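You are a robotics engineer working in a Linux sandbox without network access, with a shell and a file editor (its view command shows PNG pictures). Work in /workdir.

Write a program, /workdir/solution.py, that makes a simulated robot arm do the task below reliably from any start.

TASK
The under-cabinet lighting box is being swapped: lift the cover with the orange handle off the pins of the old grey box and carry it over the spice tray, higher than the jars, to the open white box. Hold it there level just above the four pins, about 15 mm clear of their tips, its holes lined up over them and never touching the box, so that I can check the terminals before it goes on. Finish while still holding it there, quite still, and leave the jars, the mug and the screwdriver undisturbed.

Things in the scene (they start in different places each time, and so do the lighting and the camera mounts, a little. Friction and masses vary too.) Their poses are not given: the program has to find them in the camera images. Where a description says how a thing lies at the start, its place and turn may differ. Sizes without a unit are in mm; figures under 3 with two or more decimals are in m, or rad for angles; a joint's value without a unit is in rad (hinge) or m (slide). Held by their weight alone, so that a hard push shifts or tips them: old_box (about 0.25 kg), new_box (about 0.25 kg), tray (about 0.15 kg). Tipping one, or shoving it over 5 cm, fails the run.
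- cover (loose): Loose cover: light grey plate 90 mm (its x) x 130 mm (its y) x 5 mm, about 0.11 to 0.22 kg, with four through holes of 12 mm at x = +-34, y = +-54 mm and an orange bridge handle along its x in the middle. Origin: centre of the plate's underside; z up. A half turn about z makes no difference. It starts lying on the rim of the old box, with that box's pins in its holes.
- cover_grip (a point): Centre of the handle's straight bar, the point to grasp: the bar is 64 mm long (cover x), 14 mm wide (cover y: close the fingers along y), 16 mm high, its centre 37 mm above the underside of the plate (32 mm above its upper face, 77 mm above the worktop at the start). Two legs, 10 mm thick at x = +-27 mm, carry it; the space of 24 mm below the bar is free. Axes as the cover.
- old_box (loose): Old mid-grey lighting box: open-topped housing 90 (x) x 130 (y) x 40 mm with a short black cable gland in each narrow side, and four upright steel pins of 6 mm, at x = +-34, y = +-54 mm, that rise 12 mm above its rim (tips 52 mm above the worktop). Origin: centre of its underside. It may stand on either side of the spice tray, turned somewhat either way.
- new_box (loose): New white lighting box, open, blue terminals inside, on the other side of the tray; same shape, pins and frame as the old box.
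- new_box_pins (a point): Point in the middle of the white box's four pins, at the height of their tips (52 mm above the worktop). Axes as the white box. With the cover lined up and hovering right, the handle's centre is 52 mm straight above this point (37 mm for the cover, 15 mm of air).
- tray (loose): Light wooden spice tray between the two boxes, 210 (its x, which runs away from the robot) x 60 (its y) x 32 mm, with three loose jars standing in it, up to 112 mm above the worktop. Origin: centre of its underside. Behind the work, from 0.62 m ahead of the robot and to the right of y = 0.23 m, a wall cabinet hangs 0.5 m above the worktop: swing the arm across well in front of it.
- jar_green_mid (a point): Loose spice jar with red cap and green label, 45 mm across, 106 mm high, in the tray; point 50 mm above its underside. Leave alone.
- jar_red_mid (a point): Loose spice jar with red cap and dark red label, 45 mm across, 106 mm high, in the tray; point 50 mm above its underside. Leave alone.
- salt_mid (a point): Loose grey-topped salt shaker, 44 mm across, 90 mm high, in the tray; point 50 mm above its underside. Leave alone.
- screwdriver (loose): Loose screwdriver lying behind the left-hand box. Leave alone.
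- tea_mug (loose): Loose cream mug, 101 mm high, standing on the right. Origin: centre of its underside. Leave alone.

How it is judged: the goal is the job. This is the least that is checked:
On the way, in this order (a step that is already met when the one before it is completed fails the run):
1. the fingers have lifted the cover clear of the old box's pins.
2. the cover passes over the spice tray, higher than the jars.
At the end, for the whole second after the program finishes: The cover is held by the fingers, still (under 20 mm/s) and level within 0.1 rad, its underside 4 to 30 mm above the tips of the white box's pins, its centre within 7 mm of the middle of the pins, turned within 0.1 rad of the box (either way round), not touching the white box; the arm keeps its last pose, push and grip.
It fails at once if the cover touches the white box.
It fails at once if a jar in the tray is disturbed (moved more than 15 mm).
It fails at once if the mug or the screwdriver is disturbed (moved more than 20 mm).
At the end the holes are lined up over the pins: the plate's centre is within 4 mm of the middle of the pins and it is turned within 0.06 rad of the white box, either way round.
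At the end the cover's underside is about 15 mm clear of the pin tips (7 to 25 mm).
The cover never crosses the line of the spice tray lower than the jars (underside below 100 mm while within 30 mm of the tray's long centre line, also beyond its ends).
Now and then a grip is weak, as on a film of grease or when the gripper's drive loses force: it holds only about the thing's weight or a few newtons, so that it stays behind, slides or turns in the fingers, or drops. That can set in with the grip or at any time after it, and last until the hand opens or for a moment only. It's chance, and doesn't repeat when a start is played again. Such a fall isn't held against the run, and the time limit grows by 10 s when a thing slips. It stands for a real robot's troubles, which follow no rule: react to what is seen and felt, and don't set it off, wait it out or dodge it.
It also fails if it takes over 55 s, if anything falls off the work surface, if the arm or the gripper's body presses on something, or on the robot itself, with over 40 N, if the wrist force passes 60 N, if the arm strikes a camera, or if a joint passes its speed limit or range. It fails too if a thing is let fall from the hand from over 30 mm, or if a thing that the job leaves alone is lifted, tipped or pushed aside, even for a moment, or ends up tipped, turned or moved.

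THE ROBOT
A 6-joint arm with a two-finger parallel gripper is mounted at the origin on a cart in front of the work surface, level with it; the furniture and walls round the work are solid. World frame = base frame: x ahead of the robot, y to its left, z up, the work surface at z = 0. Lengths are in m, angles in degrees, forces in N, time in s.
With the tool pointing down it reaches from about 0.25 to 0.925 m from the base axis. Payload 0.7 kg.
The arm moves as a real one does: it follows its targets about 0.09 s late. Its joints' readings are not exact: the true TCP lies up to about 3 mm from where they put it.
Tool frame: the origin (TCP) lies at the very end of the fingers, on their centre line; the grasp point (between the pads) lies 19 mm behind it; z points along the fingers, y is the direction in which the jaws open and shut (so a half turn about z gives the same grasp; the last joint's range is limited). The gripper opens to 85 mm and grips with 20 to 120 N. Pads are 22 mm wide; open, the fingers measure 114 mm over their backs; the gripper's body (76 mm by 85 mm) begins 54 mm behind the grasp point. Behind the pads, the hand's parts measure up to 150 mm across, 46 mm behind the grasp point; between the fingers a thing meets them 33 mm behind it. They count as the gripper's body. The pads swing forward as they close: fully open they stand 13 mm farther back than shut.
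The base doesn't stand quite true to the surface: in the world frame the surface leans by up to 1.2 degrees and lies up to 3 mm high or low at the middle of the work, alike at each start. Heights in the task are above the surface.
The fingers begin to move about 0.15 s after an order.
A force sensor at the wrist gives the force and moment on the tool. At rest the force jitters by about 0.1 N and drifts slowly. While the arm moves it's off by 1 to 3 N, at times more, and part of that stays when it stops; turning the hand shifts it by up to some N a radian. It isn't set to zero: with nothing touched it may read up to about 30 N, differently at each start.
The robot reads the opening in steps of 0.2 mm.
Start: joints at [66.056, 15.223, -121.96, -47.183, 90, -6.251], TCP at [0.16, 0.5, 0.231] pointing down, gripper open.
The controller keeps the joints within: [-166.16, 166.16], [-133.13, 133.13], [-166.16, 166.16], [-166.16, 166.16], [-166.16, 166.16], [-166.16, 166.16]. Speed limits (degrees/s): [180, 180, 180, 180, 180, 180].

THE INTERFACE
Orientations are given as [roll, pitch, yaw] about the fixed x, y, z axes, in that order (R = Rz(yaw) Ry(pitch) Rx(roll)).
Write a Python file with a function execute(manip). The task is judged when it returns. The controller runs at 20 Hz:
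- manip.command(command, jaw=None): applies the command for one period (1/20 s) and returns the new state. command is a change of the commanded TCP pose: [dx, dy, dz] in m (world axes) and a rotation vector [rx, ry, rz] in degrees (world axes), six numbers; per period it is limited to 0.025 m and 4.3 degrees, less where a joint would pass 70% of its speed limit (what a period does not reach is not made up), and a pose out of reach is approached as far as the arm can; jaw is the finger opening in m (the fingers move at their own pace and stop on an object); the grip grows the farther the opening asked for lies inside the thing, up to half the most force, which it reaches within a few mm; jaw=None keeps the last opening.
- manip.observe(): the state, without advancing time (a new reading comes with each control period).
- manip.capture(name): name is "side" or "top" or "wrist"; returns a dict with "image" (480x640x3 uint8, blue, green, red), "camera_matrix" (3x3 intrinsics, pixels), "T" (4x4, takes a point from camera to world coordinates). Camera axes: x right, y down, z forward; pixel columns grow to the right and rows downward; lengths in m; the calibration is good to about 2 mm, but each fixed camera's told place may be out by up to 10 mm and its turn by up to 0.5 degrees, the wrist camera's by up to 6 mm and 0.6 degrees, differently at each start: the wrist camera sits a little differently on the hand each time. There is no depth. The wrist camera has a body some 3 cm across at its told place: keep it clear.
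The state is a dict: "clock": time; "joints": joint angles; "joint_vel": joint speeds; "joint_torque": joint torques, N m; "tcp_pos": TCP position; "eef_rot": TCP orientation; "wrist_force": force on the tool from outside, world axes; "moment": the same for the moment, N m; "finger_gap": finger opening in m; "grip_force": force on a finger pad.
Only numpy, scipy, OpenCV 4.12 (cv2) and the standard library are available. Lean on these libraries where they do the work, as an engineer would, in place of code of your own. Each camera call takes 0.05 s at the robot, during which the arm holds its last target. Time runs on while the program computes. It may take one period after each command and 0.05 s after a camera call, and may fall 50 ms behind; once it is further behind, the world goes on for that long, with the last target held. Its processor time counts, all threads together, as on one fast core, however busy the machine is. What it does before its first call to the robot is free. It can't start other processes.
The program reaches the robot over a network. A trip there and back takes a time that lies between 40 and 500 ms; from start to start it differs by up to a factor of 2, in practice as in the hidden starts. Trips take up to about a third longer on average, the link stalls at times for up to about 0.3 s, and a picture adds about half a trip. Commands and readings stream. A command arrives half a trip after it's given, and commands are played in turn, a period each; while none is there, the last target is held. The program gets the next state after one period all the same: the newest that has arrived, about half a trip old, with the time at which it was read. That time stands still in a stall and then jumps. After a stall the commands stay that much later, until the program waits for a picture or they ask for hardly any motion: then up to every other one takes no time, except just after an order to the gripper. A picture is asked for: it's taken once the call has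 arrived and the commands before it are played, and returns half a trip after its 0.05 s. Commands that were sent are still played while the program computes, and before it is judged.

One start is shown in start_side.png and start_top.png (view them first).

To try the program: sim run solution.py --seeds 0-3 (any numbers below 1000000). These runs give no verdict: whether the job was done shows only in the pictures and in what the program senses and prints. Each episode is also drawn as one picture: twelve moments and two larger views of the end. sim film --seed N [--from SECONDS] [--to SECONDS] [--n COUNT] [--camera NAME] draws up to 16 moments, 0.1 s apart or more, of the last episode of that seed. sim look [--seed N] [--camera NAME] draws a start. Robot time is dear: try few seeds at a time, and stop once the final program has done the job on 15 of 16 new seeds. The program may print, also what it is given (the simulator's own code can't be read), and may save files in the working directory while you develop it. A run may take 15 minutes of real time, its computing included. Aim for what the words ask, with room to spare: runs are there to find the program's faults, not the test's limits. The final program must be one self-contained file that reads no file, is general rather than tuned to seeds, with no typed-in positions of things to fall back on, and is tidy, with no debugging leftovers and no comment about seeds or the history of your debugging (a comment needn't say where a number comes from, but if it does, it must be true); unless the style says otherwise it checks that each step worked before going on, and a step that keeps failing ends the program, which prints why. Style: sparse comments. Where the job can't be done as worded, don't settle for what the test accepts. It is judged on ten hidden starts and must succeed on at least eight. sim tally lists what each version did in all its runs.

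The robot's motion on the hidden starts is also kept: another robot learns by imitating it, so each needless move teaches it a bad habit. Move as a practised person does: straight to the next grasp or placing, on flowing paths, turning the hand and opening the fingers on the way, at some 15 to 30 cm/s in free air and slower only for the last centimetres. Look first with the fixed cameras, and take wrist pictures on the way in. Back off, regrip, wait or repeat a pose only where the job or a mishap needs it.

View /workdir/start_side.png

View /workdir/start_top.png

```bash
cd /workdir; ls -la; sim --help; sim run --help; sim look --help; sim film --help; nproc; python3 -V
```

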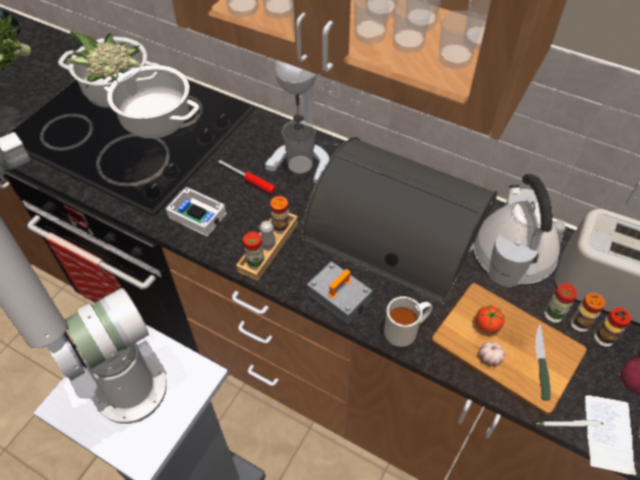

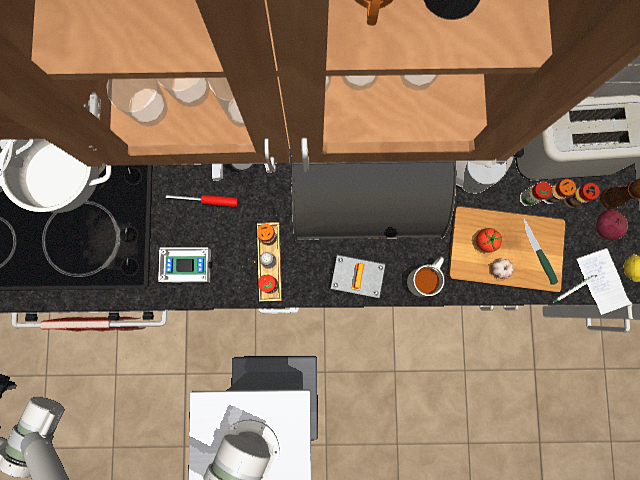

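```text
total 952
drwxr-xr-x  3 agent agent   4096 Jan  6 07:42 .
drwxr-xr-x 23 root  root    4096 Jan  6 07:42 ..
drwxr-xr-x  2 agent agent   4096 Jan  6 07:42 pics
-rw-r--r--  1 agent agent 410950 Jan  1  1970 start_side.png
-rw-r--r--  1 agent agent 548183 Jan  1  1970 start_top.png
usage: sim [-h] {run,look,film,tally} ...

positional arguments:
  {run,look,film,tally}

options:
  -h, --help            show this help message and exit
usage: sim run [-h] [--seeds SEEDS] [--film] program

positional arguments:
  program

options:
  -h, --help     show this help message and exit
  --seeds SEEDS
  --film
usage: sim look [-h] [--seed SEED] [--camera CAMERA]

options:
  -h, --help       show this help message and exit
  --seed SEED
  --camera CAMERA
usage: sim film [-h] [--seed SEED] [--from START] [--to STOP] [--n N]
                [--camera CAMERA]

options:
  -h, --help       show this help message and exit
  --seed SEED
  --from START
  --to STOP
  --n N
  --camera CAMERA
4
Python 3.13.15
```

```bash
cd /workdir; for s in 0 1 2 3; do sim look --seed $s; done; sim look --seed 0 --camera wrist; sim look --seed 1 --camera top; ls pics; sim tally; python3 -c "import cv2,scipy;print(cv2.__version__,scipy.__version__)"
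```

```text
picture: /workdir/pics/look_1.png
picture: /workdir/pics/look_2.png
picture: /workdir/pics/look_3.png
picture: /workdir/pics/look_4.png
picture: /workdir/pics/look_5.png
picture: /workdir/pics/look_6.png
look_1.png
look_2.png
look_3.png
look_4.png
look_5.png
look_6.png
no runs yet
4.12.0 1.16.1
```

View /workdir/pics/look_1.png

View /workdir/pics/look_2.png

View /workdir/pics/look_3.png

View /workdir/pics/look_5.png

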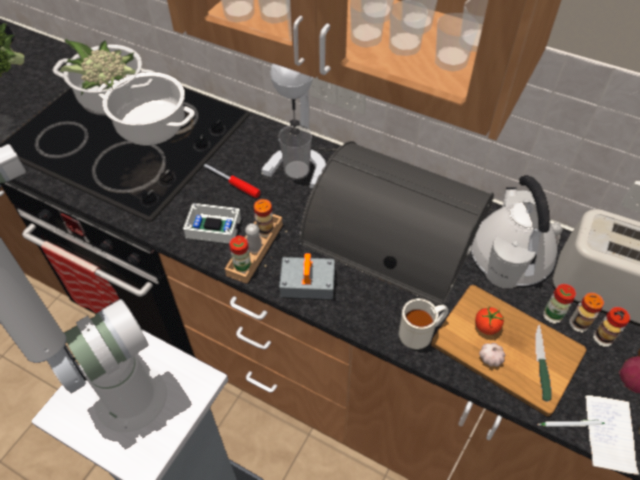

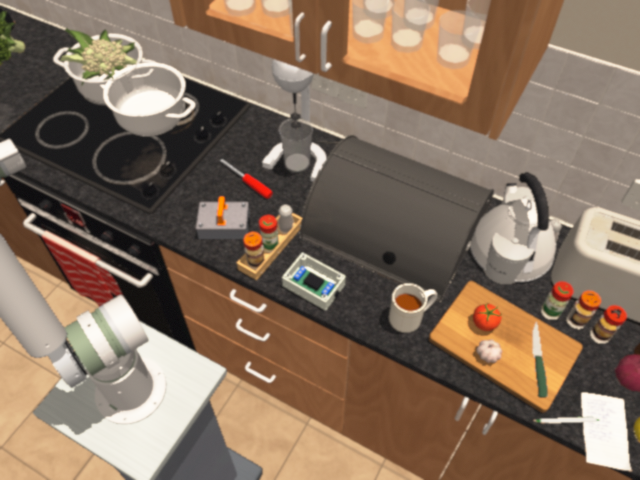

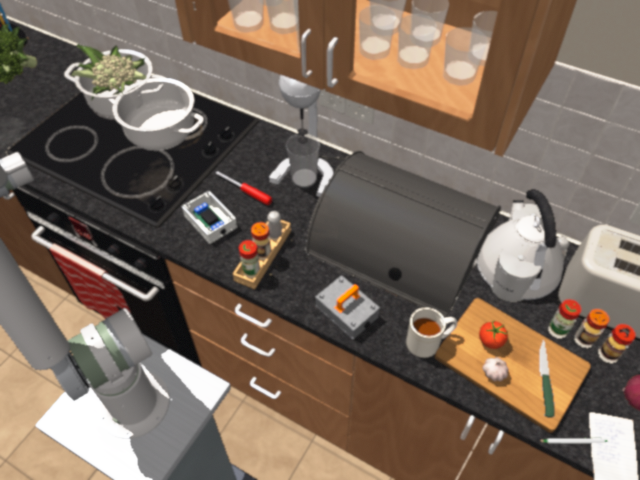

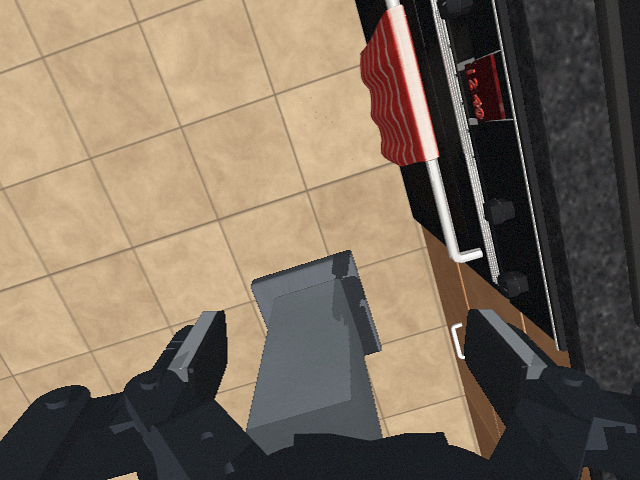

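```bash
cd /workdir; mkdir -p data; cat > probe0.py <<'E'
import numpy as np, pickle, time, os
def execute(manip):
    np.set_printoptions(precision=4,suppress=True)
    s=manip.observe(); print(s)
    d={'s':s}
    for n in ('top','side','wrist'):
        c=manip.capture(n); d[n]=c
        print(n,c.keys(),c['camera_matrix'],c['T'],manip.observe()['clock'])
    k=len(os.listdir('/workdir/data'))
    pickle.dump(d,open(f'/workdir/data/p0_{k}.pkl','wb'))
E
sim run probe0.py --seeds 0-1; ls data
```

```text
seed 0: ran (1.95 s)
  peaks (forces smoothed over 0.04 s; joint_speed as a share of its limit): {'wrist_N': 0.02, 'joint_speed': 0.0}
  printed:
    {'clock': 0.0, 'joints': array([  66.0565,   15.2524, -121.9864,  -47.162 ,   90.0004,   -6.2513]), 'joint_vel': array([ 0.0995, -0.0615, -0.1795, -0.0373, -0.1642, -0.011 ]), 'joint_torque': array([ -0.1891, -16.6658,   9.1887,  -2.5249,  -0.0087,   0.0025]), 'tcp_pos': array([0.1594, 0.4999, 0.2308]), 'eef_rot': array([-179.9912,    0.0763,   72.3079]), 'wrist_force': array([  8.8229,  17.3084, -29.014 ]), 'moment': array([ 0.4288, -0.534 , -0.1876]), 'grip_force': 0.0, 'finger_gap': 0.085324}
    top dict_keys(['image', 'camera_matrix', 'T']) [[514.994    0.     313.5546]
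     [  0.     514.994  241.2537]
     [  0.       0.       1.    ]] [[-0.0002 -0.992   0.126   0.3942]
     [-1.      0.0005  0.0025 -0.1463]
     [-0.0026 -0.126  -0.992   1.3779]
     [ 0.      0.      0.      1.    ]] 0.1583
    side dict_keys(['image', 'camera_matrix', 'T']) [[622.6062   0.     314.3534]
     [  0.     622.6062 237.4854]
     [  0.       0.       1.    ]] [[ 0.4837 -0.7049  0.5188 -0.2811]
     [-0.8748 -0.3711  0.3114 -0.6585]
     [-0.027  -0.6045 -0.7962  1.3187]
     [ 0.      0.      0.      1.    ]] 0.375
    wrist dict_keys(['image', 'camera_matrix', 'T']) [[396.9253   0.     318.2192]
     [  0.     396.9253 236.5224]
     [  0.       0.       1.    ]] [[ 0.9524 -0.293  -0.0837  0.1731]
     [-0.3047 -0.9171 -0.2569  0.5685]
     [-0.0015  0.2702 -0.9628  0.3727]
     [ 0.      0.      0.      1.    ]] 0.575
seed 1: ran (1.87 s)
  peaks (forces smoothed over 0.04 s; joint_speed as a share of its limit): {'wrist_N': 0.02, 'joint_speed': 0.0}
  printed:
    {'clock': 0.0, 'joints': array([  66.0567,   15.2526, -121.9866,  -47.1622,   90.0005,   -6.2509]), 'joint_vel': array([-0.0422,  0.0383, -0.1493,  0.0394,  0.23  ,  0.1677]), 'joint_torque': array([ -0.1878, -16.6738,   9.1917,  -2.524 ,  -0.002 ,   0.0057]), 'tcp_pos': array([0.1594, 0.4999, 0.2308]), 'eef_rot': array([-179.9911,    0.0766,   72.3076]), 'wrist_force': array([  2.6745, -16.2504,  -7.4749]), 'moment': array([-0.1804,  0.0602, -0.1888]), 'grip_force': 0.0, 'finger_gap': 0.085324}
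    top dict_keys(['image', 'camera_matrix', 'T']) [[514.994    0.     313.5546]
     [  0.     514.994  241.2537]
     [  0.       0.       1.    ]] [[-0.0191 -0.9946  0.1019  0.3889]
     [-0.9998  0.0192  0.0003 -0.1554]
     [-0.0022 -0.1019 -0.9948  1.3703]
     [ 0.      0.      0.      1.    ]] 0.1417
    side dict_keys(['image', 'camera_matrix', 'T']) [[622.6062   0.     314.3534]
     [  0.     622.6062 237.4854]
     [  0.       0.       1.    ]] [[ 0.4877 -0.7123  0.5047 -0.2632]
     [-0.8729 -0.3883  0.2955 -0.654 ]
     [-0.0145 -0.5847 -0.8111  1.3422]
     [ 0.      0.      0.      1.    ]] 0.3
    wrist dict_keys(['image', 'camera_matrix', 'T']) [[396.9253   0.     318.2192]
     [  0.     396.9253 236.5224]
     [  0.       0.       1.    ]] [[ 0.9524 -0.293  -0.0837  0.1731]
     [-0.3047 -0.9171 -0.2569  0.5685]
     [-0.0015  0.2702 -0.9628  0.3727]
     [ 0.      0.      0.      1.    ]] 0.525
2 run
p0_0.pkl
p0_1.pkl
```

```bash
cd /workdir; cat > v0.py <<'E'
import pickle,cv2,numpy as np
rows=[]
for k in (0,1):
    d=pickle.load(open(f'data/p0_{k}.pkl','rb'))
    rows.append(cv2.resize(d['top']['image'][190:320,130:460],None,fx=4,fy=4,interpolation=cv2.INTER_CUBIC))
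cv2.imwrite('pics/a.png',np.vstack(rows))
cv2.imwrite('pics/b.png',np.hstack([pickle.load(open(f'data/p0_{k}.pkl','rb'))['wrist']['image'] for k in (0,1)]))
def bp(c,u,v,z):
    r=c['T'][:3,:3]@np.linalg.solve(c['camera_matrix'],[u,v,1]);o=c['T'][:3,3];return o+r*(z-o[2])/r[2]
E
python3 v0.py
```

View /workdir/pics/a.png

View /workdir/pics/b.png

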